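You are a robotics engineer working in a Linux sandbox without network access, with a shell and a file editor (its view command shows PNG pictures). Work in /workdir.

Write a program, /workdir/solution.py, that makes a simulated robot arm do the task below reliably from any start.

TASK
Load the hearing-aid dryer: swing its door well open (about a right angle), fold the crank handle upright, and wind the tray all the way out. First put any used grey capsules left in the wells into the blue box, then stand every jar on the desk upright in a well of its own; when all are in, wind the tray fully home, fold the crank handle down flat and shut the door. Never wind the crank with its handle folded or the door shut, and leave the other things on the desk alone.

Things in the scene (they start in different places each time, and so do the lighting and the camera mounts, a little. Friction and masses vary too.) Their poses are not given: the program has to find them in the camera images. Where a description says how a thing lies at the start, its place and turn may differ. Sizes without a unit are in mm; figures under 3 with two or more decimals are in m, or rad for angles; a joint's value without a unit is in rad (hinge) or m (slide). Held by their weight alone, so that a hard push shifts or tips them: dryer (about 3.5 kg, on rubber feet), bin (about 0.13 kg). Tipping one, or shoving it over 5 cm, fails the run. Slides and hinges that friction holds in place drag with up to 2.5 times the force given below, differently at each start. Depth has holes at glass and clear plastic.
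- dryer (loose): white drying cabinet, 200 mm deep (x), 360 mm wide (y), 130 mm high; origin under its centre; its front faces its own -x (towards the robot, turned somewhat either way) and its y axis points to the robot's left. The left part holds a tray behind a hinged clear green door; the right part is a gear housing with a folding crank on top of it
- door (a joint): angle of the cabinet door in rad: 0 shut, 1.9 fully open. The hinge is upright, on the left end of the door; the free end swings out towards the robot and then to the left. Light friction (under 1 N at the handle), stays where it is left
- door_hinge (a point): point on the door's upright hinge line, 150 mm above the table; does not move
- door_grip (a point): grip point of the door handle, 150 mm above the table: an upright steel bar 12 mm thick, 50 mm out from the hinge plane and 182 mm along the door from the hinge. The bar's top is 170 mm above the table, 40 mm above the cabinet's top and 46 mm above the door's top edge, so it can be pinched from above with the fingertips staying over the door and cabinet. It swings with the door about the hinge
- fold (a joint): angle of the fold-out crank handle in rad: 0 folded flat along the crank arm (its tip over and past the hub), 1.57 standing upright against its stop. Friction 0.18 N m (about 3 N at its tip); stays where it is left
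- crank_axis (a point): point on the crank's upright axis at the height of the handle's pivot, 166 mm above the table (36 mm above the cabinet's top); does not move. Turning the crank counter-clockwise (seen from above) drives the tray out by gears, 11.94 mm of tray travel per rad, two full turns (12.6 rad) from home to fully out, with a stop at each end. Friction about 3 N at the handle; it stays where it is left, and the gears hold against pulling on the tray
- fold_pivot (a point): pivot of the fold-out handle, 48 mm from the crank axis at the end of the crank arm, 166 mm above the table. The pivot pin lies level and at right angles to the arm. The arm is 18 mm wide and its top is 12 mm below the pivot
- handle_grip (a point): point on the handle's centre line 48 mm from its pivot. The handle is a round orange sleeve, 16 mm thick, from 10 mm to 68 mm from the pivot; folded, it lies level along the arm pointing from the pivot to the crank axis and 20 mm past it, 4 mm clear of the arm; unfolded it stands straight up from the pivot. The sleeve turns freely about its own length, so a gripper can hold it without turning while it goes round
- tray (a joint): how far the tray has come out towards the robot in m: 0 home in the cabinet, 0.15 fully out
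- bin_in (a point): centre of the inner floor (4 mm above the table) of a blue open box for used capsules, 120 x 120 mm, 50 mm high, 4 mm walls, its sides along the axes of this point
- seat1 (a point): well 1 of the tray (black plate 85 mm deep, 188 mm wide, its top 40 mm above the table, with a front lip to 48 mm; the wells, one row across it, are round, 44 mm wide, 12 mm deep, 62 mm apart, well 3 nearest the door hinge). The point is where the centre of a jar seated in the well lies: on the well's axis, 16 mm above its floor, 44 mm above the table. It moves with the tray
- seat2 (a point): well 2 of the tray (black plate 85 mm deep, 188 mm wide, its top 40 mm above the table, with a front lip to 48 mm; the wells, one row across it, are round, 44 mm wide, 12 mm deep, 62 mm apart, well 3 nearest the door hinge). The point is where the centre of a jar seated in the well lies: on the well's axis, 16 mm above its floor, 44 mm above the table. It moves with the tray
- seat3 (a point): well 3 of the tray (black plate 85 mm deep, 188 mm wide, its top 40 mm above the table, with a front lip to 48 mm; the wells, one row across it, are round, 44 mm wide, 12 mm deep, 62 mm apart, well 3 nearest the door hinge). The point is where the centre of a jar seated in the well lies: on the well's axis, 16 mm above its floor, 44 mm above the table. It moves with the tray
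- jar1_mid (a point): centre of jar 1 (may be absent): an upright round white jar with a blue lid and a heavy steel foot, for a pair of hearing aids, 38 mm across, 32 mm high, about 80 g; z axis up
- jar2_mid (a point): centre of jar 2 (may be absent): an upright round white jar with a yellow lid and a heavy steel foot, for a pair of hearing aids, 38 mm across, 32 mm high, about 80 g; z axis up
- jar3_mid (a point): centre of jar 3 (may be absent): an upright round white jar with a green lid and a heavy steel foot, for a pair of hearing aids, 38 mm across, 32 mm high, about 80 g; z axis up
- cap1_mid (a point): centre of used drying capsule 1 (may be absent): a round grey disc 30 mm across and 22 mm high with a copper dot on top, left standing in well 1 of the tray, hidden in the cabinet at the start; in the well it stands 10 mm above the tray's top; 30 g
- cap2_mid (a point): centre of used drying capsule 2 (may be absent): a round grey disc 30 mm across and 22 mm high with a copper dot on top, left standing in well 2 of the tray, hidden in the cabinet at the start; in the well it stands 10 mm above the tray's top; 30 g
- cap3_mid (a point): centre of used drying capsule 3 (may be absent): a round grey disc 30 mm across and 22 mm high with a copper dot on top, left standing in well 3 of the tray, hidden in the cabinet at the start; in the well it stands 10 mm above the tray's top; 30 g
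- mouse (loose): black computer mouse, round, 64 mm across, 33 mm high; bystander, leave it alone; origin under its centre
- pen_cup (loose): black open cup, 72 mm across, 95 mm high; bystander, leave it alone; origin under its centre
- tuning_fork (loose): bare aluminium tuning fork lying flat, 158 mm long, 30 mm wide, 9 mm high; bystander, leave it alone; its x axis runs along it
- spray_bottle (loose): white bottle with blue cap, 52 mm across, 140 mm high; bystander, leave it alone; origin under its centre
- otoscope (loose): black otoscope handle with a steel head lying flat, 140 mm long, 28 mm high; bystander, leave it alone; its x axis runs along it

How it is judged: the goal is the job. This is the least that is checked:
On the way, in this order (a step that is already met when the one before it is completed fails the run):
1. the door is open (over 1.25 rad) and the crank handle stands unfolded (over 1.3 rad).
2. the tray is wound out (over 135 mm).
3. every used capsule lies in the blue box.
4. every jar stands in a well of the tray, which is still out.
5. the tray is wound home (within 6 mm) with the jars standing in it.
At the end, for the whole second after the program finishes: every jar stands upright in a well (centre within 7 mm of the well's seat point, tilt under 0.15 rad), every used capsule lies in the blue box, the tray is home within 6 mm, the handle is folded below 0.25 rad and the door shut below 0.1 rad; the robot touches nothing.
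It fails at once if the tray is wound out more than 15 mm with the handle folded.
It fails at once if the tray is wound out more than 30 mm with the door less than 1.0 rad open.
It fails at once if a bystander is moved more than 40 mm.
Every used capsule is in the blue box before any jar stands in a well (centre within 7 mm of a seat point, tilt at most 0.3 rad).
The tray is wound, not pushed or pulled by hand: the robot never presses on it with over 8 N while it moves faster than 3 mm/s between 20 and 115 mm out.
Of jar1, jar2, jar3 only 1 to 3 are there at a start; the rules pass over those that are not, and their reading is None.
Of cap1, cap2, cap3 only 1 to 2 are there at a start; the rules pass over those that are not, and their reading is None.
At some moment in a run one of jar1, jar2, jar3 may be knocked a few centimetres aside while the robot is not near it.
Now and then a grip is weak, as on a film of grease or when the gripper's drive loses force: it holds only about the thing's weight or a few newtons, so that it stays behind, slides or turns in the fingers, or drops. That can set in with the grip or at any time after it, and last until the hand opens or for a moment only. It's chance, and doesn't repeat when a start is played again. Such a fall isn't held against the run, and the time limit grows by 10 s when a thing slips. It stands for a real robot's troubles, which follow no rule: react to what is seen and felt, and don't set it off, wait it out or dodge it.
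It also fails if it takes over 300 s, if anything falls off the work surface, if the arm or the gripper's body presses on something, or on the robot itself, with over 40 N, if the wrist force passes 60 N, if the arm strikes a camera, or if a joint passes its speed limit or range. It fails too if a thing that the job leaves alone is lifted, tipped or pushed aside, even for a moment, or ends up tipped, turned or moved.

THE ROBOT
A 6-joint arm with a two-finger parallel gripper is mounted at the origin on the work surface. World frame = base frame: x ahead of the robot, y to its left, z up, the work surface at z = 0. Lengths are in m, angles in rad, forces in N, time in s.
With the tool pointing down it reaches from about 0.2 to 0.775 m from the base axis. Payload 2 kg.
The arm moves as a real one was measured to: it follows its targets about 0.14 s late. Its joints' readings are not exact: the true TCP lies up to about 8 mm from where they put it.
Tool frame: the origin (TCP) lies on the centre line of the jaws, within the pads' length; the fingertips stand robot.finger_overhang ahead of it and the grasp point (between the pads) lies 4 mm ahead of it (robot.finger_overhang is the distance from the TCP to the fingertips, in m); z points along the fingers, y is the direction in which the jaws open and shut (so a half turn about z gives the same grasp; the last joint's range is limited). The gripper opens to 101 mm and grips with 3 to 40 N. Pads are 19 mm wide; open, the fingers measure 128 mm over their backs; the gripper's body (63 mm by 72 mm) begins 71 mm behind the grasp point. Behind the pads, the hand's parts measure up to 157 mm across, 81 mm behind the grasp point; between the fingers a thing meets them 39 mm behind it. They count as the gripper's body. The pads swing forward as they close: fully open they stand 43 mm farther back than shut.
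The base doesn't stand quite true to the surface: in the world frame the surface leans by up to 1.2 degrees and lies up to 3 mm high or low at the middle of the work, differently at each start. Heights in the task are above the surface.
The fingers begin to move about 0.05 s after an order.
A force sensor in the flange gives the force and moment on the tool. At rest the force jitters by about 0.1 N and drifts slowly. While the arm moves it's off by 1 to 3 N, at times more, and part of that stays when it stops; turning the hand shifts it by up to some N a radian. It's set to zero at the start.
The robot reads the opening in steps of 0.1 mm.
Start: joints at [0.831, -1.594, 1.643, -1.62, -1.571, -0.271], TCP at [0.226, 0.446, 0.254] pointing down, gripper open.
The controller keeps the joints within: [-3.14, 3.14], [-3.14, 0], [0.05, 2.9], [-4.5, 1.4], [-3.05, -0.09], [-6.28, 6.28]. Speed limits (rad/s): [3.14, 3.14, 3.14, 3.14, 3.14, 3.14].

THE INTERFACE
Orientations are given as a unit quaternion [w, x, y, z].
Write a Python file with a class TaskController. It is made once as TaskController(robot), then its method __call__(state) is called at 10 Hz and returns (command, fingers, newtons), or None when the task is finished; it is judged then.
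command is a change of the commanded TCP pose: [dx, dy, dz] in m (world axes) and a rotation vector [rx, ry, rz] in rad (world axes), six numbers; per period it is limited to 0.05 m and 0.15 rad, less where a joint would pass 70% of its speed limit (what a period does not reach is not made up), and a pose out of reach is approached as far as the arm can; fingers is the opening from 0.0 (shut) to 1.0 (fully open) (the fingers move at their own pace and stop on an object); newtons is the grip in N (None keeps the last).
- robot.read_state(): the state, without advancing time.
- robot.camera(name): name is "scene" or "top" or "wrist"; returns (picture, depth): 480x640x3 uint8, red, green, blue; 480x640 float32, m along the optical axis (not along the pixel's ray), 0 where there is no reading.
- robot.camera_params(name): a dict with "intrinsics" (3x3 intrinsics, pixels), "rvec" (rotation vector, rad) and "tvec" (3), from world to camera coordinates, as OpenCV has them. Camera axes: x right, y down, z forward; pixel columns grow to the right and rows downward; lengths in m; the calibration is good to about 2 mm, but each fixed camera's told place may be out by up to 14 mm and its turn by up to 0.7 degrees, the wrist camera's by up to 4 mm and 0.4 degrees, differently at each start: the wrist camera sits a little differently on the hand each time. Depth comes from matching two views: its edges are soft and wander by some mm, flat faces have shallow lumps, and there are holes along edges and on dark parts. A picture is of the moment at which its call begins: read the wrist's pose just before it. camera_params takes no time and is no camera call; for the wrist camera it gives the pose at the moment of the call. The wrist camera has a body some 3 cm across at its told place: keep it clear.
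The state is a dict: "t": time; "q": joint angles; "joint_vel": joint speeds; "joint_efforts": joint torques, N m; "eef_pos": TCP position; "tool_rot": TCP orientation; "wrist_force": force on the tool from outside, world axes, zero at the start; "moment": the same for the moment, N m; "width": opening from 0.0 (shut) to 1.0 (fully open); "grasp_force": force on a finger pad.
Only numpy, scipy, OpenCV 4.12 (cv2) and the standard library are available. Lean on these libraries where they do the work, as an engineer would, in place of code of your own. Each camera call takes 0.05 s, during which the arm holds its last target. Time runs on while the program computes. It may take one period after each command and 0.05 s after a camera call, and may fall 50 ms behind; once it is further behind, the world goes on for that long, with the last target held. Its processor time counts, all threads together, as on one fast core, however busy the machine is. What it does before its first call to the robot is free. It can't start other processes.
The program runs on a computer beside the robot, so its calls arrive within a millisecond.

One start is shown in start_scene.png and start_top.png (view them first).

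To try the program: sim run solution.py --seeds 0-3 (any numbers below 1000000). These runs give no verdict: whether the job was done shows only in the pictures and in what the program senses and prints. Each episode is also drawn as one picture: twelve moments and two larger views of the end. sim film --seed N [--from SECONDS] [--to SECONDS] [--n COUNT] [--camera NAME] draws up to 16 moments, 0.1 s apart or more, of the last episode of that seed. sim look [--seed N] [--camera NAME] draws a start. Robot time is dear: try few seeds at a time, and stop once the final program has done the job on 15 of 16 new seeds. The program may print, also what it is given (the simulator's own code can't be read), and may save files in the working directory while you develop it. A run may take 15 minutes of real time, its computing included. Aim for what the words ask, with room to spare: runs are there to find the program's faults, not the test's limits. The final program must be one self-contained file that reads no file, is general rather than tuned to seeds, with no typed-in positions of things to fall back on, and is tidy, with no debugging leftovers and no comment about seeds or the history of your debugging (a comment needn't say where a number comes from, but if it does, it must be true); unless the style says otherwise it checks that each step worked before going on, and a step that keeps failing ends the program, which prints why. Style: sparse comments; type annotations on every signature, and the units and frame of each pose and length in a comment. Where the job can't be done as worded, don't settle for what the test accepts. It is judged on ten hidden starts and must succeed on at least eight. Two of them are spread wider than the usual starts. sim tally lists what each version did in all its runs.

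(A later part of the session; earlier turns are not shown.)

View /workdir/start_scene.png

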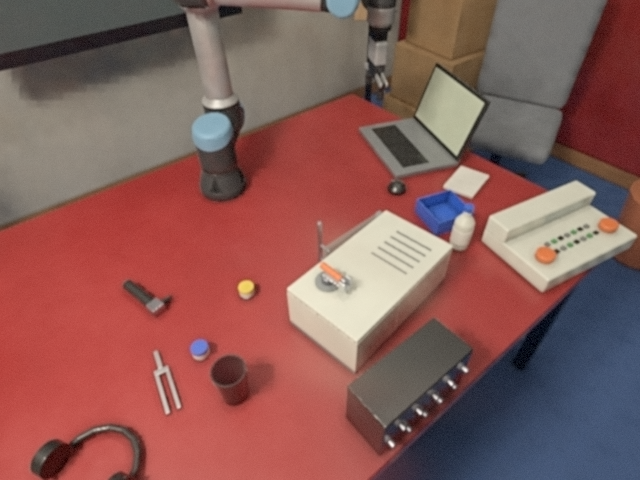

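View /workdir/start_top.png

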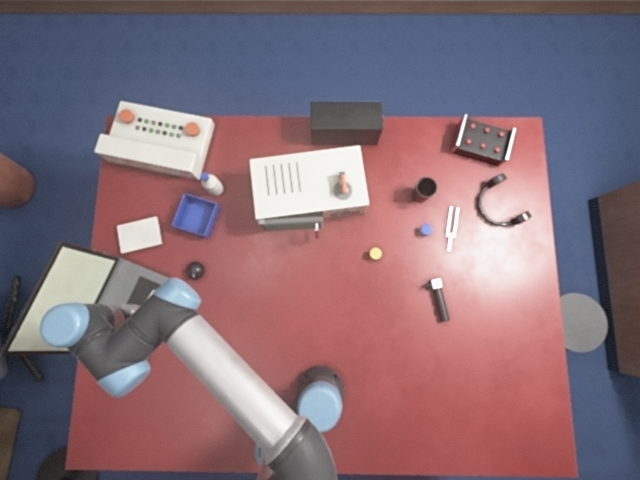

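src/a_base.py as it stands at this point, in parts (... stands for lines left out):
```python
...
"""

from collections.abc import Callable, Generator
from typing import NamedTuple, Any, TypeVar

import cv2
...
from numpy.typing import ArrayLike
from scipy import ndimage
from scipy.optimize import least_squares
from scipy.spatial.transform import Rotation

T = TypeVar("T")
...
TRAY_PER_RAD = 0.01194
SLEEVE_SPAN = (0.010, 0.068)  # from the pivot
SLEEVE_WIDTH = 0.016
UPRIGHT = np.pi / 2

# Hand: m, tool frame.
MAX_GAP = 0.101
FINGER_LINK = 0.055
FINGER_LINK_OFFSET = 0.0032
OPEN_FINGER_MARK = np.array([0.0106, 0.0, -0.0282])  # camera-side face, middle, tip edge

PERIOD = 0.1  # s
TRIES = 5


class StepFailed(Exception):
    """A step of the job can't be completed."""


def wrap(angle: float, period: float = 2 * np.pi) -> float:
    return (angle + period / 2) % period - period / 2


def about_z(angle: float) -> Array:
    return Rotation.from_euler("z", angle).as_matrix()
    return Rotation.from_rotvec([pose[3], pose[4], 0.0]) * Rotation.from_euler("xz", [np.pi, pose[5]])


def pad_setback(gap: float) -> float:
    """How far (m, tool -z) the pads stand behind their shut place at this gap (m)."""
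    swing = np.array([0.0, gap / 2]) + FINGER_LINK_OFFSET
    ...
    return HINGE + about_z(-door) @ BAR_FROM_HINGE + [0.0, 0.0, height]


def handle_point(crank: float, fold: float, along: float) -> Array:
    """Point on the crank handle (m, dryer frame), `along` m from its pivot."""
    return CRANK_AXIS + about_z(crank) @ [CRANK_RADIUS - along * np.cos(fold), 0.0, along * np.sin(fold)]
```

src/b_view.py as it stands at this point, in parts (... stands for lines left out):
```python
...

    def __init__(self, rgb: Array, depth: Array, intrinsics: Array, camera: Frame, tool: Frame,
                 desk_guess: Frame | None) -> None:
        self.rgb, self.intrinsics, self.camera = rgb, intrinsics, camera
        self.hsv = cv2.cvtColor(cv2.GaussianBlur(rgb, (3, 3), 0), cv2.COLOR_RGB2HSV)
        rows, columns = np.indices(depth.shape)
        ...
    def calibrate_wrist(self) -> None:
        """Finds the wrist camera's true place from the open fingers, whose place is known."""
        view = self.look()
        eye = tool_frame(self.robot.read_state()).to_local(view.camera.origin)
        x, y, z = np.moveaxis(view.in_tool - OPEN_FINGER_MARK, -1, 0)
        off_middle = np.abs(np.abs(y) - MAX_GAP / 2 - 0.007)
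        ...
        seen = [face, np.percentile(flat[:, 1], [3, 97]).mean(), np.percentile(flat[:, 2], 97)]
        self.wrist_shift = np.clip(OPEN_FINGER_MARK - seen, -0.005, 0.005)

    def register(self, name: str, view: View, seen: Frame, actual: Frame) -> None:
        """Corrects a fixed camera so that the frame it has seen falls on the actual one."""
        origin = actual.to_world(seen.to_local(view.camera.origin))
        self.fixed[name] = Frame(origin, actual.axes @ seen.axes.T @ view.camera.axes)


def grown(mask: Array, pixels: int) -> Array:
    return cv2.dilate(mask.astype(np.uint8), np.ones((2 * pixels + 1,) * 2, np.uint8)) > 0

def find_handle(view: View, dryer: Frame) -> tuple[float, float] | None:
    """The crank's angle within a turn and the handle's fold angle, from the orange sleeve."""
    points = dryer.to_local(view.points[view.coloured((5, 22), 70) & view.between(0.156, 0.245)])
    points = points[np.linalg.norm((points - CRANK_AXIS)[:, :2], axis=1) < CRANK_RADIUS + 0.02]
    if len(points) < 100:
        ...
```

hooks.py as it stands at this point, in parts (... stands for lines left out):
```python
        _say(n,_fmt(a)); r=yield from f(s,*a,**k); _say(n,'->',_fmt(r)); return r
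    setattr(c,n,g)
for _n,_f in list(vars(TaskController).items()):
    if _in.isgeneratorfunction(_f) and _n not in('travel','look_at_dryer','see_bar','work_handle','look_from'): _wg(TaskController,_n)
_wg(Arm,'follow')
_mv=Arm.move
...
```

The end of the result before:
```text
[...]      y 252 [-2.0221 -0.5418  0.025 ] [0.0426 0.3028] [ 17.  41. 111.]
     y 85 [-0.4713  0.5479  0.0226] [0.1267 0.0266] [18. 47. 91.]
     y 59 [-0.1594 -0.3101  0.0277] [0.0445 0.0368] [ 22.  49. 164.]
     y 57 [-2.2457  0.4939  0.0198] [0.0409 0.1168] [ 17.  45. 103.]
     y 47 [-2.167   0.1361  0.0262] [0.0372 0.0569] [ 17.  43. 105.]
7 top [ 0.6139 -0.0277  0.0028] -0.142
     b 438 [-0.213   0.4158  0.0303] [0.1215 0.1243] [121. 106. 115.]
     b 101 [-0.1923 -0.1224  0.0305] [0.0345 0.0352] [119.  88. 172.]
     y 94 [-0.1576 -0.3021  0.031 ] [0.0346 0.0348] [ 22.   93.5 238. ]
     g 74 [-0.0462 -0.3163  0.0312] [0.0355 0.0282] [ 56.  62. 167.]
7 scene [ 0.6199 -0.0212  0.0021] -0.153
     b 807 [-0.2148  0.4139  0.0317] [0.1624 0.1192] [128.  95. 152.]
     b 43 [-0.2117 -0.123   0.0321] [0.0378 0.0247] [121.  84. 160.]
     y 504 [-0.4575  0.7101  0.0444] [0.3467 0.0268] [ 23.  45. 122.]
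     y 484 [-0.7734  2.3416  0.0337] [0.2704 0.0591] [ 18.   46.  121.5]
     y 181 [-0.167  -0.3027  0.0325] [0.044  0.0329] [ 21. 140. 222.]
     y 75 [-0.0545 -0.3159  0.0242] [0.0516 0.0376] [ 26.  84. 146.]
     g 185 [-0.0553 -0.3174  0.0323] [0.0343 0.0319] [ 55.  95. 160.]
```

```bash
cd /workdir; python3 - <<'E'
s=open('src/a_base.py').read()
s=s.replace('''UPRIGHT = np.pi / 2
''','''UPRIGHT = np.pi / 2

# Tray when fully out: m, dryer frame.
TRAY_CENTRE = np.array([-0.185, 0.064])
TRAY_HALF = np.array([0.0425, 0.094])
TRAY_TOP = 0.040
LIP_X = -0.230
LIP_TOP = 0.048
WELL_FLOOR = 0.028
WELL_RADIUS = 0.022
WELLS = np.array([[*(TRAY_CENTRE + [0.0, side]), WELL_FLOOR] for side in (0.062, 0.0, -0.062)])  # hinge side first

# Blue box: m, from the desk under its centre.
BOX_HALF = 0.060
BOX_FLOOR = 0.004

# OpenCV hue range and least saturation.
ORANGE = ((5, 22), 70)
LIDS = {"blue": ((100, 135), 40), "yellow": ((17, 35), 58), "green": ((40, 90), 32)}
''')
s=s.replace('''PERIOD = 0.1  # s
''','''REACH = (0.25, 0.77)  # m from the base axis
PERIOD = 0.1  # s
''')
s=s.replace('''def wrap(''','''class Dropped(Exception):
    """The carried thing has left the fingers."""


class Cylinder(NamedTuple):
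    radius: float  # m
    length: float  # m


JAR = Cylinder(0.019, 0.032)
CAPSULE = Cylinder(0.015, 0.022)


class Puck(NamedTuple):
    """A jar or capsule, in the frame of the points it was fitted to."""

    shape: Cylinder
    centre: Array  # m
    axis: Array


def wrap(''',1)
s=s.replace('''def pad_setback''','''def measured_pose(state: dict[str, Any], near_yaw: float) -> Pose:
    """The tool's pose, with its yaw in the turn nearest to near_yaw."""
    rotation = Rotation.from_quat(state["tool_rot"], scalar_first=True)
    lean = Rotation.align_vectors(rotation.apply([0.0, 0.0, 1.0]), [0.0, 0.0, -1.0])[0]
    x, y, _ = (lean.inv() * rotation).apply([1.0, 0.0, 0.0])
    return np.r_[state["eef_pos"], lean.as_rotvec()[:2], near_yaw + wrap(np.arctan2(y, x) - near_yaw)]


def pad_setback''')
s=s.replace("from typing import NamedTuple, Any, TypeVar","from itertools import product\nfrom typing import Any, NamedTuple, TypeVar").replace("from scipy.spatial.transform","from scipy.spatial import KDTree\nfrom scipy.spatial.transform")
open('src/a_base.py','w').write(s)
s=open('src/b_view.py').read()
s=s.replace("view.coloured((5, 22), 70)","view.coloured(*ORANGE)")
open('src/b_view.py','w').write(s)

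s=open('src/d_arm.py').read()
s=s.replace('''    def __init__(self, state: dict[str, Any]) -> None:
        self.state = state
        tool = tool_frame(state)
        self.pose: Pose = np.r_[tool.origin, tool.axes[1, 2], -tool.axes[0, 2], tool.yaw]  # as commanded
''','''    def __init__(self, state: dict[str, Any], overhang: float) -> None:
        self.state = state
        self.overhang = overhang  # m, from the TCP to the shut fingertips
        self.pose = measured_pose(state, 0.0)  # as commanded
        self.load: Cylinder | None = None
''')
s=s.replace('''    def step(self, pose''','''    def tip_reach(self, gap: float) -> float:
        """Distance (m) from the TCP to the fingertips at this gap (m)."""
        return self.overhang - pad_setback(gap)

    def clearance(self, pose: Pose, gap: float, obstacles: Array) -> float:
        """Least distance (m) from points (m, world) to the hand coming along its z to this pose."""
        tip, half = self.tip_reach(gap), gap / 2
        boxes = np.array([  # m, tool frame: extent along -x, +x, -y, +y, +z
            [0.011, 0.011, half + 0.014, half + 0.014, tip],  # pads
            [0.011, 0.011, half + 0.019, half + 0.019, tip - 0.028],  # knuckles
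            [0.016, 0.016, half + 0.030, half + 0.030, tip - 0.042],  # links
            [0.036, 0.036, 0.038, 0.038, -0.067],  # body
            [0.000, 0.105, 0.020, 0.045, -0.135],  # camera
        ])
        if self.load:
            boxes = np.vstack([boxes, [self.load.radius] * 4 + [tip + 0.02]])
        local = tool_rotation(pose).apply(obstacles - pose[:3], inverse=True)
        x, y, z = local[np.abs(local[:, :2]).max(axis=1) < 0.15].T
        return float((np.array([-x, x, -y, y, z]) - boxes[:, :, None]).max(axis=1).min(initial=0.04))

    def step(self, pose''')
s=s.replace('''        yield command, self.opening, self.newtons
''','''        yield command, self.opening, self.newtons
        if self.load and self.gap < 2 * self.load.radius - 0.01:
            self.load = None
            raise Dropped
''')
s=s.replace('''            tool = tool_frame(self.state)
            reached = np.r_[tool.origin, tool.axes[1, 2], -tool.axes[0, 2], goal[5] + wrap(tool.yaw - goal[5])]
''','''            reached = measured_pose(self.state, goal[5])
''')
s=s.replace("np.median(drags) + 6.0 if","max(np.median(drags[-8:]), 0.0) + 4.0 if")
s=s.replace("if self.gap < width - 0.004 or","if not self.holds(width) or")
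s=s.replace("0.008 + 2.5 * max","0.006 + 2.5 * max")
open('src/d_arm.py','w').write(s)
E
cat > src/c_things.py <<'E'
def find_tray_travel(view: View, dryer: Frame) -> float | None:
    """How far the tray is out (m), if its lip is in view."""
    local = dryer.to_local(view.points)
    lane = (np.abs(local[..., 1] - TRAY_CENTRE[1]) < TRAY_HALF[1]) & (np.abs(local[..., 0] + 0.18) < 0.065)
    for blob in blobs(view.between(LIP_TOP - 0.004, LIP_TOP + 0.003) & lane, 100):
        depth, width, _ = np.ptp(local[blob], axis=0)
        if width > 0.06 and depth < 0.02:
            return float(CRANK_OUT * TRAY_PER_RAD + LIP_X - np.median(local[blob][:, 0]))
    return None


def find_wells(view: View, dryer: Frame) -> Array | None:
    """Centres of the wells' floors (m, world), from whichever rims are seen whole."""
    dryer = view.grounded(dryer)
    sunken = view.between(WELL_FLOOR - 0.005, (WELL_FLOOR + TRAY_TOP) / 2) & ~grown(view.height < 0.015, 5)
    points = dryer.to_local(view.at_height(ndimage.binary_opening(sunken), TRAY_TOP - 0.003))[:, :2]
    shifts = []
    for well in WELLS[:, :2]:
        near = points[np.linalg.norm(points - well, axis=1) < 0.031]
        if len(near) > 100:
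            centre, radius = cv2.minEnclosingCircle((1000 * near).astype(np.float32))
            if abs(radius / 1000 - WELL_RADIUS) < 0.0012:
                shifts.append(np.array(centre) / 1000 - well)
    return dryer.to_world(WELLS + [*np.mean(shifts, axis=0), 0.0]) if shifts else None


def jar_seated(view: View, well: Array) -> bool:
    """Whether a level lid lies at a seated jar's height over this well (m, world)."""
    over = np.linalg.norm((view.desk.to_local(view.points) - view.desk.to_local(well))[..., :2], axis=-1) < 0.013
    error = np.abs(view.height[over] - WELL_FLOOR - JAR.length)
    return len(error) > 100 and bool(np.percentile(error, 90) < 0.003)


def find_box(view: View) -> Frame | None:
    for blob in blobs(view.coloured(*LIDS["blue"]) & view.between(-0.005, 0.06), 300):
        frame, sides = fit_rectangle(view, view.points[blob & ~grown(~ndimage.binary_fill_holes(blob), 1)])
        if np.abs(sides - 2 * BOX_HALF).max() < 0.025:
            return frame
    return None


def box_contents(view: View, box: Frame) -> Array:
    """Centres of the 2 mm cells of the box's floor that something covers (m, xy in the box's frame)."""
    points = box.to_local(view.points[view.between(BOX_FLOOR + 0.015, BOX_FLOOR + 0.05)])[:, :2]
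    points = points[np.abs(points).max(axis=1) < BOX_HALF - 0.01]
    return np.unique(np.round(points / 0.002), axis=0) * 0.002


def over_tray(local: Array, margin: float) -> Array:
    """Which points (m, dryer frame) lie over the wound-out tray, widened by a margin (m)."""
    return (np.abs(local[..., :2] - TRAY_CENTRE) < TRAY_HALF + margin).all(axis=-1)


def small_things(view: View, dryer: Frame, box: Frame) -> Array:
    """Mask of what rises a little from the desk or the tray, outside the cabinet and the box."""
    local = dryer.to_local(view.points)
    lip = (local[..., 0] < LIP_X + 0.01) & (view.height < LIP_TOP + 0.004)
    on_tray = view.between(TRAY_TOP + 0.004, TRAY_TOP + 0.05) & ~lip
    in_cabinet = (np.abs(local[..., :2]) < CABINET_HALF + 0.008).all(axis=-1)
    in_box = (np.abs(box.to_local(view.points)[..., :2]) < BOX_HALF + 0.006).all(axis=-1)
    in_reach = np.linalg.norm(view.points[..., :2], axis=-1) < REACH[1] + 0.06
    mask = np.where(over_tray(local, 0.012), on_tray, view.between(0.012, 0.044)) & in_reach & ~in_cabinet & ~in_box
    return mask & (cv2.medianBlur(mask.astype(np.uint8), 5) > 0)


def lid_spots(view: View, things: Array, colour: str) -> list[Array]:
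    """Middles (m, world) of the lid-sized patches of a colour among the masked things."""
    patches = blobs(ndimage.binary_opening(view.coloured(*LIDS[colour]), np.ones((3, 3))) & things, 25)
    return [np.median(view.points[patch], axis=0) for patch in patches[:6]
            if 0.023 < fit_rectangle(view, view.points[patch])[1].max() < 0.055]


def fit_cylinder(points: Array, starts: list[Puck]) -> Puck | None:
    """The best fit to surface points (m) from any of the starts, if one is good."""
    if len(points) < 80:
        return None
    points = points[::1 + len(points) // 300]
    shape = starts[0].shape

    def misfit(guess: Array) -> Array:
        size = np.linalg.norm(guess[3:])
        offsets, axis = points - guess[:3], guess[3:] / size
        along = offsets @ axis
        across = np.linalg.norm(offsets - np.outer(along, axis), axis=1)
        return np.r_[np.maximum(across - shape.radius, np.abs(along) - shape.length / 2), size - shape.radius]

    best = min((least_squares(misfit, np.r_[start.centre, start.axis * shape.radius], loss="cauchy",
                              f_scale=0.001, max_nfev=25) for start in starts), key=lambda fit: fit.cost)
    if np.mean(np.abs(best.fun) < 0.002) < 0.7:
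        return None
    return Puck(shape, best.x[:3], best.x[3:] / np.linalg.norm(best.x[3:]))


def find_puck(view: View, things: Array, spot: Array, shape: Cylinder) -> Puck | None:
    """The standing or lying cylinder (world frame, axis upwards) at a spot (m, world) on its surface."""
    patches = blobs(things & (np.linalg.norm(view.points - spot, axis=-1) < 2 * shape.radius), 80)
    if not patches:
        return None
    points = view.desk.to_local(view.points[patches[0]])
    top = np.r_[np.median(points[:, :2], axis=0), np.percentile(points[:, 2], 85)]
    starts = [Puck(shape, top - [0.0, 0.0, shape.length / 2], np.array([0.0, 0.0, 1.0]))]
    starts += [Puck(shape, top - [0.0, 0.0, shape.radius], about_z(turn)[:, 0]) for turn in np.arange(4) * np.pi / 4]
    puck = fit_cylinder(points, starts)
    if puck is None:
        return None
    return Puck(shape, view.desk.to_world(puck.centre), view.desk.axes @ puck.axis * np.copysign(1.0, puck.axis[2]))


def find_held_jar(view: View, expected: Puck) -> Puck | None:
    """The jar between the pads (tool frame)."""
    between_pads = (np.abs(view.in_tool - expected.centre) < [0.035, 0.014, 0.035]).all(axis=-1)
    jar = fit_cylinder(view.in_tool[between_pads], [expected])
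    return jar and Puck(JAR, jar.centre * [1.0, 0.0, 1.0], jar.axis * [1.0, 0.0, 1.0])


def thinned(points: Array, cell: float, least: int = 1) -> Array:
    """Centres of the cubes of this size (m) that hold at least so many of the points."""
    cells = np.round(points / cell).astype(np.int64)
    _, first, counts = np.unique(cells @ [1 << 40, 1 << 20, 1], return_index=True, return_counts=True)
    return cells[first[counts >= least]] * cell


class Surroundings:
    """The things that stay put, from the first overhead view."""

    def __init__(self, view: View, dryer: Frame, jars: list[Array]) -> None:
        points = view.points[view.between(0.006, 0.19)]
        x, y, _ = dryer.to_local(points).T
        keep = (np.abs(x) > CABINET_HALF[0] + 0.02) | (np.abs(y) > CABINET_HALF[1] + 0.02)
        keep &= ~over_tray(dryer.to_local(points), 0.04)
        for jar in jars:
            keep &= np.linalg.norm((points - jar)[:, :2], axis=1) > JAR.radius + 0.012
        points = points[keep & (np.linalg.norm(points[:, :2], axis=1) < REACH[1] + 0.15)]
        self.footprints = KDTree(points[:, :2])
        self.tall = thinned(points[view.desk.to_local(points)[:, 2] > 0.045], 0.008)  # m, world

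    def stray_spots(self, view: View, things: Array) -> list[Array]:
        """Middles (m, world) of the masked things that are new here and show no lid."""
        points = view.points[things][:, :2]
        new = self.footprints.query(points, distance_upper_bound=0.008)[0] > 0.008
        for colour in LIDS:
            for lid in lid_spots(view, things, colour):
                new &= np.linalg.norm(points - lid[:2], axis=1) > JAR.radius + 0.01
        mask = things.copy()
        mask[things] = new
        sized = [(blob, fit_rectangle(view, view.points[blob])[1]) for blob in blobs(mask, 20)[:10]]
        return [np.median(view.points[blob], axis=0) for blob, sides in sized
                if sides.min() > 0.013 and sides.max() < 0.06]


def dryer_outline(door: float, fold: float) -> Array:
    """Points (m, dryer frame) on the cabinet's top, the door's top, its bar and the handle's sweep."""
    top = [(x, y, CABINET_TOP) for x, y in product(*(np.linspace(-half, half, 19) for half in CABINET_HALF))]
    leaf = [HINGE + about_z(-door) @ [x, y, 0.124] for x, y in product((0.0, -0.015), np.linspace(0.0, -0.205, 21))]
    tip = handle_point(0.0, fold, SLEEVE_SPAN[1])[2] + SLEEVE_WIDTH / 2 * np.cos(fold)
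    sweep = [[*(CRANK_AXIS + radius * about_z(turn)[:, 0])[:2], tip]
             for radius, turn in product((0.02, 0.04, 0.058), np.arange(0.0, 2 * np.pi, 0.3))]
    return np.vstack([top, leaf, sweep, bar_point(door, BAR_TOP + 0.005)])


E
cat > src/e_task.py <<'E'
class TaskController:
    def __init__(self, robot: Any) -> None:
        cv2.setNumThreads(1)
        self.arm = Arm(robot.read_state(), float(robot.finger_overhang))
        self.cameras = Cameras(robot)
        self.parked = self.arm.pose.copy()
        self.dryer: Frame
        self.box: Frame
        self.surroundings: Surroundings
        self.door = self.fold = self.crank = 0.0  # rad, as last known
        self.jars: dict[str, Array] = {}  # lid colour -> last known place (m, world)
        self.wells: Array | None = None  # centres of their floors (m, world)
        self.job = self.run()

    def __call__(self, state: dict[str, Any]) -> Command | None:
        self.arm.state = state
        try:
            return next(self.job, None)
        except StepFailed as reason:
            print(f"Stopped: {reason}")
            return None

    def run(self) -> Motion[None]:
        yield from self.survey()
        yield from self.swing_door(DOOR_OPEN)
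        yield from self.wind(CRANK_OUT)
        capsules = yield from self.empty_wells()
        yield from self.load_jars()
        yield from self.wind(0.0)
        yield from self.fold_handle(0.0)
        yield from self.swing_door(0.0)
        print(f"Done: {capsules} capsule(s) in the box, {len(self.jars)} jar(s) in the shut dryer")

    # Getting about

    def lifted(self, pose: Pose, height: float) -> Pose:
        """The pose, raised square to the desk to at least this height (m)."""
        return self.raised(pose, max(0.0, height - self.dryer.to_local(pose[:3])[2]))

    def raised(self, pose: Pose, rise: float) -> Pose:
        """The pose, raised square to the desk by `rise` m."""
        return pose + np.r_[rise * self.dryer.axes[:, 2], 0.0, 0.0, 0.0]

    def obstacles(self) -> Array:
        """Points (m, world) on everything taller than a jar."""
        return np.vstack([self.surroundings.tall, self.dryer.to_world(dryer_outline(self.door, self.fold))])

    def travel(self, goal: Pose, gap: float | None = None, settle: bool = True) -> Motion[None]:
        """Goes up to the lowest clear height, across while setting the gap (m), and down to the goal."""
        arm, obstacles = self.arm, self.obstacles()
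        gaps = [arm.gap] if gap is None else [arm.gap, gap]
        for height in (0.105, 0.14, 0.18, 0.215, 0.245, 0.275):
            across = self.lifted(arm.pose, height), self.lifted(goal, height)
            if all(arm.clearance(pose, each, obstacles) > 0.015 for pose in np.linspace(*across, 16) for each in gaps):
                break
        for pose in (*across, goal):
            if not (yield from arm.move(pose)):
                raise StepFailed("the hand met something on its way")
            if gap is not None:
                arm.order_gap(gap)
        if gap is not None:
            yield from arm.set_gap(gap)
        if settle:
            yield from arm.settle()

    def look_from(self, pose: Pose) -> Motion[View]:
        yield from self.travel(pose, MAX_GAP)
        return self.cameras.look()

    def look_at_dryer(self, point: ArrayLike, yaw: float) -> Motion[View]:
        """Takes a view with the TCP at a point (m, dryer frame) and updates the dryer frame."""
        view = yield from self.look_from(self.dryer.pose(point, yaw))
        self.dryer = refine_dryer(view, self.dryer)
        return view

    def survey(self) -> Motion[None]:
        self.cameras.calibrate_wrist()
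        overhead = self.cameras.look("top")
        rough = find_dryer(overhead)
        yield from self.arm.move(rough.pose([-0.08, 0.0, 0.34], 0.0))
        yield from self.arm.settle()
        view = self.cameras.look()
        self.dryer = self.cameras.desk = refine_dryer(view, rough)
        overhead = self.cameras.register("top", overhead, rough, self.dryer)
        box = find_box(overhead)
        if box is None:
            raise StepFailed("the blue box is not in view")
        self.box = box
        things = small_things(overhead, self.dryer, box)
        self.jars = {colour: spot for colour in LIDS for spot in lid_spots(overhead, things, colour)[:1]}
        self.note_jars(view)
        self.surroundings = Surroundings(overhead, self.dryer, list(self.jars.values()))

    # Door and crank

    def work_handle(self, path: Callable[[float], Pose], start: float, end: float, overrun: float, speed: float,
                    width: float, newtons: float) -> Motion[float]:
        """Pinches a handle from above at path(start), leads it as Arm.follow does, and lets go."""
        arm, reached, gap = self.arm, start, width + 0.022
        yield from self.travel(self.raised(path(start), 0.045), gap)
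        if (yield from arm.move(path(start), 0.1, 7.0)):
            yield from arm.hold(2)
            rest = yield from arm.hold(2)
            yield from arm.set_gap(0.0, newtons)
            if arm.holds(width):
                reached = yield from arm.follow(path, start, end, overrun, speed, width, rest)
                yield from arm.hold(2)
        yield from arm.set_gap(gap)
        return reached

    def see_bar(self) -> Motion[Array]:
        """Updates the door's angle and returns the centre of its bar's top (m, dryer frame)."""
        for door, height in ((self.door, 0.22), (0.4, 0.33), (1.3, 0.33)):
            view = yield from self.look_at_dryer(bar_point(door, height), door_yaw(door))
            bar = find_bar(view, self.dryer)
            if bar is not None:
                self.door = door_angle(bar)
                return bar
        raise StepFailed("the door's handle is not in view")

    def swing_door(self, goal: float) -> Motion[None]:
        tolerance, overrun = (0.035, 0.015) if goal == 0.0 else (0.07, 0.0)
        height = BAR_TOP - 0.026 + self.arm.tip_reach(BAR_WIDTH)
        for tries_left in range(TRIES, -1, -1):
            bar = yield from self.see_bar()
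            if abs(self.door - goal) < tolerance:
                return
            if not tries_left:
                raise StepFailed(f"the door stays at {self.door:.2f} rad")
            offset = bar - bar_point(self.door, BAR_TOP)
            self.door = yield from self.work_handle(
                lambda door: self.dryer.pose(bar_point(door, height) + offset, door_yaw(door)),
                self.door, goal, overrun, speed=0.1, width=BAR_WIDTH, newtons=15.0)

    def see_handle(self) -> Motion[None]:
        """Updates the crank and fold angles; the tray, where it shows, tells the whole turns."""
        low = handle_point(0.0, self.fold, SLEEVE_SPAN[1])[2] + 0.045
        for point in ([*CRANK_AXIS[:2], low], CRANK_AXIS + [-0.03, 0.03, 0.14]):
            view = yield from self.look_at_dryer(point, 0.0)
            angles, travel = find_handle(view, self.dryer), find_tray_travel(view, self.dryer)
            if angles is not None:
                rough = self.crank if travel is None else travel / TRAY_PER_RAD
                self.crank, self.fold = rough + wrap(angles[0] - rough), angles[1]
                return
        raise StepFailed("the crank handle is not in view")

    def fold_path(self, low: float, high: float) -> Callable[[float], Pose]:
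        """Poses of a hand that holds the sleeve between two fold angles.

        The hand turns a little faster than the handle, so that the pads' friction helps it along.
        """
        pin = self.dryer.axes @ about_z(self.crank)[:, 1]
        distance = np.linalg.norm(self.dryer.to_world(CRANK_AXIS)[:2])
        lean_at_high = np.interp(distance, [0.58, 0.68], [0.2, 0.0])
        bite = 0.0045 if low < 0.35 else 0.012  # m of pad past the sleeve's axis; more would meet the crank arm

        def path(fold: float) -> Pose:
            pose = self.dryer.pose(handle_point(self.crank, fold, 0.054), wrap(self.crank, np.pi))
            pose[3:5] += pin[:2] * (lean_at_high + 1.1 * (fold - high))
            pose[:3] += tool_rotation(pose).apply([0.0, 0.0, bite - self.arm.tip_reach(SLEEVE_WIDTH)])
            return pose

        return path

    def fold_handle(self, goal: float) -> Motion[None]:
        """Brings the handle to a fold angle; a long way takes two strokes, which limits the hand's lean."""
        for tries_left in range(TRIES + 1, -1, -1):
            yield from self.see_handle()
            if abs(self.fold - goal) < 0.1:
                return
            if not tries_left:
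                raise StepFailed(f"the crank handle stays at {self.fold:.2f} rad")
            end, overrun = (goal, 0.05) if abs(goal - self.fold) < 0.95 else (UPRIGHT / 2, 0.0)
            self.fold = yield from self.work_handle(self.fold_path(*sorted((self.fold, end))), self.fold, end, overrun,
                                                    speed=0.035, width=SLEEVE_WIDTH, newtons=18.0)

    def wind(self, goal: float) -> Motion[None]:
        """Winds the crank to an angle, first standing the handle upright whenever it isn't."""
        along = SLEEVE_SPAN[1] - 0.028 + self.arm.tip_reach(SLEEVE_WIDTH)
        for tries_left in range(TRIES, -1, -1):
            yield from self.fold_handle(UPRIGHT)
            if abs(self.crank - goal) < 0.12:
                return
            if not tries_left:
                raise StepFailed(f"the crank stays {self.crank:.2f} rad from home")
            self.crank = yield from self.work_handle(
                lambda crank: self.dryer.pose(handle_point(crank, UPRIGHT, along), 0.0),
                self.crank, goal, overrun=0.1, speed=0.06, width=SLEEVE_WIDTH, newtons=30.0)

    # Finding and picking jars and capsules

    def look_at_tray(self) -> Motion[View]:
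        view = yield from self.look_from(self.dryer.pose([*(TRAY_CENTRE + [-0.015, 0.005]), 0.115], TRAY_YAW))
        wells = find_wells(view, self.dryer)
        if wells is not None:
            self.wells = wells
        return view

    def look_over(self, place: Array, height: float) -> Motion[View]:
        """Takes a view from a height (m) above a place (m, world), or from higher where that's not clear."""
        local = self.dryer.to_local(place)
        if over_tray(local, 0.0) and height < 0.2:
            return (yield from self.look_at_tray())
        distance = np.linalg.norm(place[:2])
        x, y, _ = self.dryer.to_local(place * np.clip(distance, *REACH) / distance)
        obstacles, pose = self.obstacles(), self.dryer.pose([x, y, height], TRAY_YAW)
        while self.arm.clearance(pose, MAX_GAP, obstacles) < 0.02:
            pose = self.raised(pose, 0.02)
        return (yield from self.look_from(pose))

    def note_jars(self, view: View) -> dict[str, Puck]:
        """The jars in a wrist view by lid colour, each axis pointing to the lid; remembers their places."""
        things, found = small_things(view, self.dryer, self.box), {}
        for colour in LIDS:
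            for spot in lid_spots(view, things, colour):
                jar = find_puck(view, things, spot, JAR)
                if jar is not None:
                    found[colour] = jar._replace(axis=jar.axis * np.copysign(1.0, (spot - jar.centre) @ jar.axis))
                    self.jars[colour] = jar.centre
                    break
        return found

    def capsules_in(self, view: View) -> list[Puck]:
        """The capsules outside the box in a wrist view."""
        things = small_things(view, self.dryer, self.box)
        fits = [find_puck(view, things, spot, CAPSULE) for spot in self.surroundings.stray_spots(view, things)]
        return [capsule for capsule in fits if capsule is not None]

    def seek(self, place: Array, colour: str | None) -> Motion[tuple[View, Puck] | None]:
        """Gets a close view of the jar of this colour, or of a capsule, starting at a place (m, world)."""

        def look(spot: Array, height: float) -> Motion[tuple[View, Puck] | None]:
            for _ in range(3):
                view = yield from self.look_over(spot, height)
                pucks = self.capsules_in(view) if colour is None else [self.note_jars(view).get(colour)]
                if not any(pucks):
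                    return None
                puck = min(pucks, key=lambda each: np.linalg.norm(each.centre - spot))
                if height < 0.2 and np.linalg.norm((puck.centre - spot)[:2]) < 0.03:
                    return view, puck
                spot, height = puck.centre, 0.12
            return None

        found = (yield from look(place, 0.12)) or (yield from look(place, 0.27))
        for parked in (False, True):
            if found:
                break
            if parked:
                yield from self.travel(self.parked)
            overhead = self.cameras.look("top")
            things = small_things(overhead, self.dryer, self.box)
            spots = lid_spots(overhead, things, colour) if colour else []
            for spot in (spots + self.surroundings.stray_spots(overhead, things))[:3]:
                found = found or (yield from look(spot, 0.12))
        return found

    def choose_grasp(self, view: View, puck: Puck) -> tuple[Pose, float]:
        """The grasp pose and the gap (m) to come down with that leave the hand most room."""
        centre, axis = view.desk.to_local(puck.centre), puck.axis @ view.desk.axes
        width = 2 * puck.shape.radius
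        support = TRAY_TOP if over_tray(self.dryer.to_local(puck.centre), 0.0) else 0.0
        lying = abs(axis[2]) < 0.7
        tips = max(centre[2] - (0.007 if lying else 0.0), support + 0.0025)  # m above the desk
        usual = self.dryer.yaw + TRAY_YAW - view.desk.yaw
        if abs(axis[2]) < 0.98:
            turns = [wrap(np.arctan2(axis[1], axis[0]) + half - usual) for half in (0.0, np.pi)]
        else:
            turns = np.linspace(-np.pi, np.pi, 25)[1:]
        seen = view.points[view.height > tips + 0.003]
        apart = np.linalg.norm((seen - puck.centre)[:, :2], axis=1)
        own = np.hypot(puck.shape.radius, puck.shape.length / 2) + 0.003
        obstacles = np.vstack([self.obstacles(), thinned(seen[(apart > own) & (apart < 0.16)], 0.003, 4)])

        def pose(turn: float) -> Pose:
            return view.desk.pose([*centre[:2], tips + self.arm.tip_reach(width)], usual + turn)

        def merit(option: tuple[float, float]) -> float:
            turn, play = option
            return min(self.arm.clearance(pose(turn), width + play, obstacles), 0.012) + 0.3 * play - 0.002 * abs(turn)

        turn, play = max(product(turns, (0.018, 0.01)), key=merit)
        return pose(turn), width + play

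    def pick(self, view: View, puck: Puck) -> Motion[bool]:
        """Grips a puck; from then on the arm raises Dropped if it is lost."""
        arm = self.arm
        grasp, gap = self.choose_grasp(view, puck)
        yield from self.travel(self.lifted(grasp, self.dryer.to_local(arm.pose[:3])[2]), gap)
        if (yield from arm.move(self.raised(grasp, 0.006), 0.1, 6.0)):
            yield from arm.hold(2)
            if not (yield from arm.move(grasp, 0.015, 3.5)):
                yield from arm.move(self.raised(arm.pose, 0.001 + arm.tip_reach(2 * puck.shape.radius) - arm.tip_reach(gap)))
            yield from arm.hold(1)
            yield from arm.set_gap(0.0, 20.0)
            if arm.holds(2 * puck.shape.radius):
                arm.load = puck.shape
                return True
        yield from arm.set_gap(gap)
        return False

    def release(self) -> Motion[None]:
        yield from self.arm.hold(2)
        self.arm.load = None
        yield from self.arm.set_gap(self.arm.gap + 0.011)

    # Capsules

    def put_in_box(self, contents: Array) -> Motion[None]:
        """Sets the held capsule down away from the box's contents (m, xy in the box's frame)."""
        obstacles, gap = self.obstacles(), 2 * CAPSULE.radius + 0.01
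        height = BOX_FLOOR + 0.021 + self.arm.tip_reach(gap)

        def merit(pose: Pose) -> float:
            room = np.linalg.norm(contents - self.box.to_local(pose[:3])[:2], axis=1).min(initial=0.025)
            return room + 2 * min(self.arm.clearance(pose, gap, obstacles), 0.012) - 0.002 * abs(pose[5] - self.arm.pose[5])

        goal = max((self.box.pose(about_z(yaw) @ [side, 0.0, height], yaw)
                    for yaw, side in product(np.arange(-2, 2) * np.pi / 2, (-0.021, 0.021))), key=merit)
        yield from self.travel(self.raised(goal, 0.05), settle=False)
        yield from self.arm.move(goal, 0.08, 6.0)
        yield from self.release()

    def see_box(self) -> Motion[Array]:
        """Updates the box's frame and returns its contents, as box_contents does."""
        yaw = self.arm.pose[5] - self.box.yaw
        view = yield from self.look_from(self.box.pose(about_z(yaw) @ [-0.04, 0.015, 0.2], yaw))
        self.box = find_box(view) or self.box
        return box_contents(view, self.box)

    def empty_wells(self) -> Motion[int]:
        """Moves every capsule into the box and returns their number."""
        places = [capsule.centre for capsule in self.capsules_in((yield from self.look_at_tray()))]
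        total, boxed, contents = len(places), 0, np.empty((0, 2))
        for _ in range(total + TRIES):
            if places:
                found = yield from self.seek(places[0], None)
                if found:
                    try:
                        if not (yield from self.pick(*found)):
                            places[0] = found[1].centre
                            continue
                        yield from self.put_in_box(contents)
                    except Dropped:
                        print("A capsule slipped from the fingers")
                        places[0] = np.array(self.arm.state["eef_pos"])
                        continue
                    places[0] = self.box.origin
                contents = yield from self.see_box()
                count = int(len(contents) * 0.002**2 / (np.pi * CAPSULE.radius**2) + 0.35)
                places, boxed = places[max(count - boxed, 0):], max(count, boxed)
            if not places:
                places = [capsule.centre for capsule in self.capsules_in((yield from self.look_at_tray()))]
                if not places:
                    return boxed
        raise StepFailed("a capsule could not be brought into the box")

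    # Jars

    def seat_jar(self, well: Array) -> Motion[None]:
        """Stands the held jar in a well (centre of its floor: m, world), aiming with the jar as it is held."""
        arm = self.arm
        x, y, _ = self.dryer.to_local(arm.pose[:3])
        if x > TRAY_CENTRE[0] + 0.03 and abs(y) > CABINET_HALF[1]:
            yield from self.travel(self.dryer.pose([TRAY_CENTRE[0], y, 0.105], arm.pose[5] - self.dryer.yaw), settle=False)
        pose = self.dryer.pose(self.dryer.to_local(well), TRAY_YAW)
        jar = Puck(JAR, np.array([0.0, 0.0, arm.tip_reach(2 * JAR.radius)]), np.array([0.0, 0.0, -1.0]))
        yield from self.travel(self.raised(pose, 0.065))
        for nudge in ((0.0, 0.0), (0.003, 0.0), (-0.003, 0.0), (0.0, 0.003), (0.0, -0.003)):
            jar = find_held_jar(self.cameras.look(), jar) or jar
            foot = jar.centre - jar.axis * JAR.length / 2 + [*nudge, JAR.radius * abs(jar.axis[0])]
            foot[2] = max(foot[2], arm.tip_reach(arm.gap) + TRAY_TOP - WELL_FLOOR + 0.001)
            seat = self.raised(pose - np.r_[tool_rotation(pose).apply(foot), 0.0, 0.0, 0.0], 0.001)
            yield from arm.move(self.raised(seat, 0.016), 0.08)
            yield from arm.hold(3)
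            yield from arm.move(seat, 0.014, 3.0)
            if arm.pose[2] - seat[2] < 0.006:
                break
            yield from arm.move(self.raised(seat, 0.02), 0.08, 30.0)
        yield from self.release()

    def free_wells(self) -> Motion[list[Array]]:
        """Centres of the floors (m, world) of the wells in which no jar stands."""
        view = yield from self.look_at_tray()
        if self.wells is None:
            raise StepFailed("the tray's wells are not in view")
        return [well for well in self.wells if not jar_seated(view, well)]

    def load_jars(self) -> Motion[None]:
        loaded: list[str] = []
        free = yield from self.free_wells()
        for _ in range(len(LIDS) + TRIES + 1):
            waiting = [colour for colour in self.jars if colour not in loaded]
            if not waiting:
                return
            colour = min(waiting, key=lambda each: np.linalg.norm(self.jars[each] - free[0]))
            found = yield from self.seek(self.jars[colour], colour)
            if not found:
                raise StepFailed(f"the {colour} jar is not to be found")
            try:
                if not (yield from self.pick(*found)):
                    continue
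                yield from self.seat_jar(free[0])
            except Dropped:
                print(f"The {colour} jar slipped from the fingers")
            self.jars[colour] = np.array(self.arm.state["eef_pos"])
            if over_tray(self.dryer.to_local(self.jars[colour]), 0.05):
                free = yield from self.free_wells()
                if len(WELLS) - len(free) > len(loaded):
                    loaded.append(colour)
        raise StepFailed("a jar could not be stood in a well")
E
python3 - <<'E'
s=open('/workdir/src/a_base.py').read()
s=s.replace('''def handle_point''','''def door_yaw(door: float) -> float:
    """Tool yaw (dryer frame) at which the jaws close along the bar's way."""
    return float(np.arctan2(-BAR_FROM_HINGE[1], -BAR_FROM_HINGE[0])) - door


def handle_point''')
s=s.replace('''# hinge side first
''','''# hinge side first
TRAY_YAW = -np.pi / 2  # tool yaw with the jaws across the row of wells and the camera away from the door
''')
open('/workdir/src/a_base.py','w').write(s)
s=open('/workdir/src/b_view.py').read()
s=s.replace("self.rgb, self.intrinsics, self.camera = rgb, intrinsics, camera","self.rgb, self.depth, self.intrinsics, self.camera, self.tool = rgb, depth, intrinsics, camera, tool")
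s=s.replace("eye = tool_frame(self.robot.read_state()).to_local","eye = view.tool.to_local")
s=s.replace('''actual: Frame) -> None:
        """Corrects a fixed camera so that the frame it has seen falls on the actual one."""''','''actual: Frame) -> View:
        """Corrects a fixed camera, and its view, so that the frame seen in it falls on the actual one."""''')
s=s.replace('''@ view.camera.axes)
''','''@ view.camera.axes)
        return View(view.rgb, view.depth, view.intrinsics, self.fixed[name], view.tool, actual)
''')
open('/workdir/src/b_view.py','w').write(s)
s=open('/workdir/src/d_arm.py').read()
s=s.replace("Motion[tuple[float, bool]]","Motion[float]").replace("lagging, True","lagging").replace("lagging, False","lagging").replace("return angle, False","return angle").replace(" and whether a stop was met","")
open('/workdir/src/d_arm.py','w').write(s)
E
sed -i "s/'see_bar','work_handle','look_from'/'see_bar','work_handle','look_from','see_handle','release','look_at_tray','look_over'/" hooks.py
time ./go.sh 3; cat runs/s3/log.txt
```

```text
seed 3: ran (178.62 s, 1.42 s of it while the program computed)
  peaks (forces smoothed over 0.04 s; joint_speed as a share of its limit): {'wrist_N': 12.98, 'joint_speed': 0.62}
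  printed:
    KEY 104055
    Done: 2 capsule(s) in the box, 3 jar(s) in the shut dryer
seed 3 drawn, picture: /workdir/pics/film_14_3.png
1 run
   0.0 run ()
   0.0 survey ()
   0.0     refine_dryer v1 F([ 0.6562 -0.0119  0.0034],-0.0426) [0.03s]
   0.0     find_dryer v1 F([ 0.6562 -0.0119  0.0034],-0.0426) [0.04s]
   3.6     refine_dryer v2 F([ 0.6643 -0.0017  0.0078],-0.0514) [0.04s]
   3.6     find_box v3 F([0.517  0.4288 0.0063],-0.3826) [0.01s]
   3.6     find_puck v3 ((0.0190, 0.0320), [ 0.4677 -0.2825  0.0155], [-0.0175 -0.0207  0.9996]) [0.04s]
   3.6     find_puck v3 ((0.0190, 0.0320), [ 0.5589 -0.3276  0.0184], [-0.0288 -0.0055  0.9996]) [0.04s]
   3.6     find_puck v3 ((0.0190, 0.0320), [ 0.481  -0.1567  0.0167], [-0.0209 -0.003   0.9998]) [0.04s]
   3.6 survey -> None
   3.6 swing_door (1.6500)
   6.0     refine_dryer v4 F([ 0.6836 -0.0004  0.0088],0.2117) [0.04s]
   6.0     find_bar v4 None [0.02s]
   7.2     refine_dryer v5 F([ 0.6625 -0.0036  0.0085],-0.0442) [0.04s]
   7.2     find_bar v5 [-0.154  -0.0086  0.17  ] [0.01s]
  10.1 follow (., 0.0094, 1.6500, 0.0000, 0.1000, 0.0120, [-0.4964 -0.1617  0.0591])
  14.2 follow -> 1.6511
  16.3     refine_dryer v6 F([ 0.6626 -0.0035  0.0074],-0.0442) [0.02s]
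  16.3     find_bar v6 [-0.2779  0.2399  0.17  ] [0.02s]
  16.3 swing_door -> None
  16.3 wind (12.5664)
  16.3 fold_handle (1.5708)
  19.1     refine_dryer v7 F([ 0.665  -0.0017  0.0075],-0.0519) [0.03s]
  19.1     find_handle v7 (-0.0538, 0.0692) [0.03s]
  19.1     find_tray_travel v7 None [0.00s]
  22.1 follow (., 0.0692, 0.7854, 0.0000, 0.0350, 0.0160, [ 0.0367 -1.3912  0.4322])
  23.9 follow -> 0.7947
  25.9     refine_dryer v8 F([ 0.6654 -0.0013  0.0077],-0.0492) [0.02s]
  25.9     find_handle v8 (-0.0592, 0.7915) [0.04s]
  25.9     find_tray_travel v8 None [0.00s]
  29.6 follow (., 0.7915, 1.5708, 0.0500, 0.0350, 0.0160, [ 0.0082 -1.1083  0.3941])
  32.1 follow -> 1.5913
  34.2     refine_dryer v9 F([ 0.6653 -0.0012  0.0076],-0.0498) [0.02s]
  34.2     find_handle v9 (-0.0266, 1.5481) [0.03s]
  34.2     find_tray_travel v9 None [0.00s]
  34.2 fold_handle -> None
  36.9 follow (., -0.0266, 12.5664, 0.1000, 0.0600, 0.0160, [-0.1089 -1.0584  0.0927])
  49.1 follow -> 12.6308
  49.6 fold_handle (1.5708)
  51.2     refine_dryer v10 F([ 0.6653 -0.0013  0.0076],-0.0499) [0.02s]
  51.2     find_handle v10 (-0.0255, 1.5419) [0.03s]
  51.2     find_tray_travel v10 0.1495 [0.00s]
  51.2 fold_handle -> None
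  51.2 wind -> None
  51.2 empty_wells ()
  53.9     find_wells v11 [[0.4819 0.1329 0.0318] [0.4788 0.071  0.0312] [0.4757 0.0091 0.0306]] [0.01s]
  53.9     find_puck v11 ((0.0150, 0.0220), [0.4765 0.0716 0.0424], [-0.0311 -0.0131  0.9994]) [0.05s]
  53.9     find_puck v11 ((0.0150, 0.0220), [0.4795 0.1323 0.0431], [-0.0622 -0.0135  0.998 ]) [0.04s]
  53.9 seek ([0.4765 0.0716 0.0424], None)
  54.4     find_wells v12 [[0.4819 0.1328 0.0318] [0.4789 0.0709 0.0312] [0.4758 0.0089 0.0306]] [0.01s]
  54.4     find_puck v12 ((0.0150, 0.0220), [0.4764 0.0717 0.0424], [-0.0287  0.0027  0.9996]) [0.05s]
  54.4     find_puck v12 ((0.0150, 0.0220), [0.4798 0.1317 0.0431], [-0.052  -0.019   0.9985]) [0.04s]
  54.4 seek -> (., ((0.0150, 0.0220), [0.4764 0.0717 0.0424], [-0.0287  0.0027  0.9996]))
  54.4 pick (., ((0.0150, 0.0220), [0.4764 0.0717 0.0424], [-0.0287  0.0027  0.9996]))
  58.9 pick -> True
  58.9 put_in_box ([])
  63.6 put_in_box -> None
  63.6 see_box ()
  65.3     find_box v13 F([0.5088 0.431  0.0064],-0.3775) [0.01s]
  65.3 see_box -> arr(197, 2)
  65.3 seek ([0.4795 0.1323 0.0431], None)
  68.0     find_wells v14 [[0.4819 0.1329 0.0318] [0.4788 0.071  0.0312] [0.4758 0.0091 0.0306]] [0.01s]
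  68.0     find_puck v14 ((0.0150, 0.0220), [0.4797 0.1321 0.0432], [-0.048  -0.0155  0.9987]) [0.04s]
  68.0 seek -> (., ((0.0150, 0.0220), [0.4797 0.1321 0.0432], [-0.048  -0.0155  0.9987]))
  68.0 pick (., ((0.0150, 0.0220), [0.4797 0.1321 0.0432], [-0.048  -0.0155  0.9987]))
  71.2 pick -> True
  71.2 put_in_box (arr(197, 2))
  75.6 put_in_box -> None
  75.6 see_box ()
  77.3     find_box v15 F([0.5078 0.4344 0.0066],-0.3785) [0.01s]
  77.3 see_box -> arr(385, 2)
  80.2     find_wells v16 [[0.4819 0.1331 0.0319] [0.4788 0.0711 0.0312] [0.4758 0.0092 0.0306]] [0.01s]
  80.2 empty_wells -> 2
  80.2 load_jars ()
  80.2 free_wells ()
  80.7     find_wells v17 [[0.4819 0.133  0.0319] [0.4788 0.0711 0.0312] [0.4757 0.0092 0.0306]] [0.01s]
  80.7 free_wells -> ([0.4819 0.133  0.0319], [0.4788 0.0711 0.0312], [0.4757 0.0092 0.0306])
  80.7 seek ([ 0.481  -0.1567  0.0167], green)
  83.7     find_puck v18 ((0.0190, 0.0320), [ 0.4694 -0.2887  0.0175], [-0.0353 -0.0378  0.9987]) [0.04s]
  83.7     find_puck v18 ((0.0190, 0.0320), [ 0.4607 -0.094   0.018 ], [-0.0405 -0.0049  0.9992]) [0.04s]
  84.8     find_puck v19 ((0.0190, 0.0320), [ 0.4604 -0.0935  0.0184], [-0.0328  0.0151  0.9993]) [0.04s]
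  84.8 seek -> (., ((0.0190, 0.0320), [ 0.4604 -0.0935  0.0184], [-0.0328  0.0151  0.9993]))
  84.8 pick (., ((0.0190, 0.0320), [ 0.4604 -0.0935  0.0184], [-0.0328  0.0151  0.9993]))
  89.9 pick -> True
  89.9 seat_jar ([0.4819 0.133  0.0319])
  92.4     find_held_jar v20 ((0.0190, 0.0320), [ 0.0005 -0.      0.0152], [ 0.0102 -0.     -0.9999]) [0.02s]
  95.3 seat_jar -> None
  95.3 free_wells ()
  96.8     find_wells v21 [[0.4819 0.133  0.0319] [0.4788 0.0711 0.0312] [0.4757 0.0092 0.0306]] [0.01s]
  96.8 free_wells -> ([0.4788 0.0711 0.0312], [0.4757 0.0092 0.0306])
  96.8 seek ([ 0.4694 -0.2887  0.0175], blue)
 100.7     find_puck v22 ((0.0190, 0.0320), [ 0.4687 -0.2891  0.0173], [-0.0404  0.0075  0.9992]) [0.04s]
 100.7     find_puck v22 ((0.0190, 0.0320), [ 0.561  -0.3344  0.0207], [-0.0352 -0.0058  0.9994]) [0.04s]
 100.7 seek -> (., ((0.0190, 0.0320), [ 0.4687 -0.2891  0.0173], [-0.0404  0.0075  0.9992]))
 100.7 pick (., ((0.0190, 0.0320), [ 0.4687 -0.2891  0.0173], [-0.0404  0.0075  0.9992]))
 104.4 pick -> True
 104.4 seat_jar ([0.4788 0.0711 0.0312])
 107.6     find_held_jar v23 ((0.0190, 0.0320), [ 0.0001 -0.      0.0149], [-0.0059  0.     -1.    ]) [0.02s]
 110.6 seat_jar -> None
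 110.6 free_wells ()
 112.1     find_wells v24 [[0.4814 0.1323 0.0318] [0.4784 0.0704 0.0312] [0.4753 0.0084 0.0306]] [0.01s]
 112.1 free_wells -> ([0.4753 0.0084 0.0306])
 112.1 seek ([ 0.561  -0.3344  0.0207], yellow)
 116.4     find_puck v25 ((0.0190, 0.0320), [ 0.5608 -0.3328  0.0194], [-0.0323  0.001   0.9995]) [0.04s]
 116.4 seek -> (., ((0.0190, 0.0320), [ 0.5608 -0.3328  0.0194], [-0.0323  0.001   0.9995]))
 116.4 pick (., ((0.0190, 0.0320), [ 0.5608 -0.3328  0.0194], [-0.0323  0.001   0.9995]))
 120.9 pick -> True
 120.9 seat_jar ([0.4753 0.0084 0.0306])
 124.9     find_held_jar v26 ((0.0190, 0.0320), [ 0.0015 -0.      0.0147], [ 0.0046  0.     -1.    ]) [0.01s]
 127.8 seat_jar -> None
 127.8 free_wells ()
 129.3     find_wells v27 [[0.4806 0.1309 0.0318] [0.4775 0.069  0.0311] [0.4745 0.0071 0.0305]] [0.01s]
 129.3 free_wells -> ()
 129.3 load_jars -> None
 129.3 wind (0.0000)
 129.3 fold_handle (1.5708)
 132.1     refine_dryer v28 F([ 0.6652 -0.0013  0.0076],-0.0498) [0.02s]
 132.1     find_handle v28 (-0.0236, 1.5389) [0.03s]
 132.1     find_tray_travel v28 0.1493 [0.01s]
 132.1 fold_handle -> None
 134.8 follow (., 12.5427, 0.0000, 0.1000, 0.0600, 0.0160, [ 0.4051 -1.3704  0.3139])
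 146.8 follow -> -0.0444
 147.3 fold_handle (1.5708)
 148.9     refine_dryer v29 F([ 0.6652 -0.0012  0.0076],-0.0502) [0.02s]
 148.9     find_handle v29 (-0.0124, 1.5446) [0.04s]
 148.9     find_tray_travel v29 None [0.00s]
 148.9 fold_handle -> None
 148.9 wind -> None
 148.9 fold_handle (0.0000)
 149.5     refine_dryer v30 F([ 0.6653 -0.0012  0.0076],-0.0509) [0.03s]
 149.5     find_handle v30 (-0.0219, 1.5474) [0.04s]
 149.5     find_tray_travel v30 None [0.01s]
 152.1 follow (., 1.5474, 0.7854, 0.0000, 0.0350, 0.0160, [ 0.2124 -0.7576 -0.0582])
 153.8 follow -> 0.7852
 156.5     refine_dryer v31 F([ 0.6654 -0.0013  0.0076],-0.0505) [0.02s]
 156.5     find_handle v31 (-0.0400, 0.8367) [0.04s]
 156.5     find_tray_travel v31 None [0.00s]
 159.2 follow (., 0.8367, 0.0000, 0.0500, 0.0350, 0.0160, [ 0.539  -0.7296  0.2012])
 162.2 follow -> -0.0565
 164.8     refine_dryer v32 F([ 0.6652 -0.0013  0.0076],-0.0506) [0.03s]
 164.8     find_handle v32 (-0.0575, -0.0040) [0.03s]
 164.8     find_tray_travel v32 None [0.00s]
 164.8 fold_handle -> None
 164.8 swing_door (0.0000)
 167.5     refine_dryer v33 F([ 0.6652 -0.0013  0.0074],-0.0506) [0.02s]
 167.5     find_bar v33 [-0.2821  0.2361  0.17  ] [0.01s]
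 170.2 follow (., 1.6348, 0.0000, 0.0150, 0.1000, 0.0120, [ 0.3752 -0.822   0.1563])
 175.2 follow -> -0.0159
 177.3     refine_dryer v34 F([ 0.6623 -0.0023  0.0082],-0.0505) [0.03s]
 177.3     find_bar v34 [-0.1506 -0.0099  0.17  ] [0.01s]
 177.3 swing_door -> None
 177.3 run -> None
 177.3 END

real	2m32.812s
user	0m0.029s
sys	0m0.015s
```

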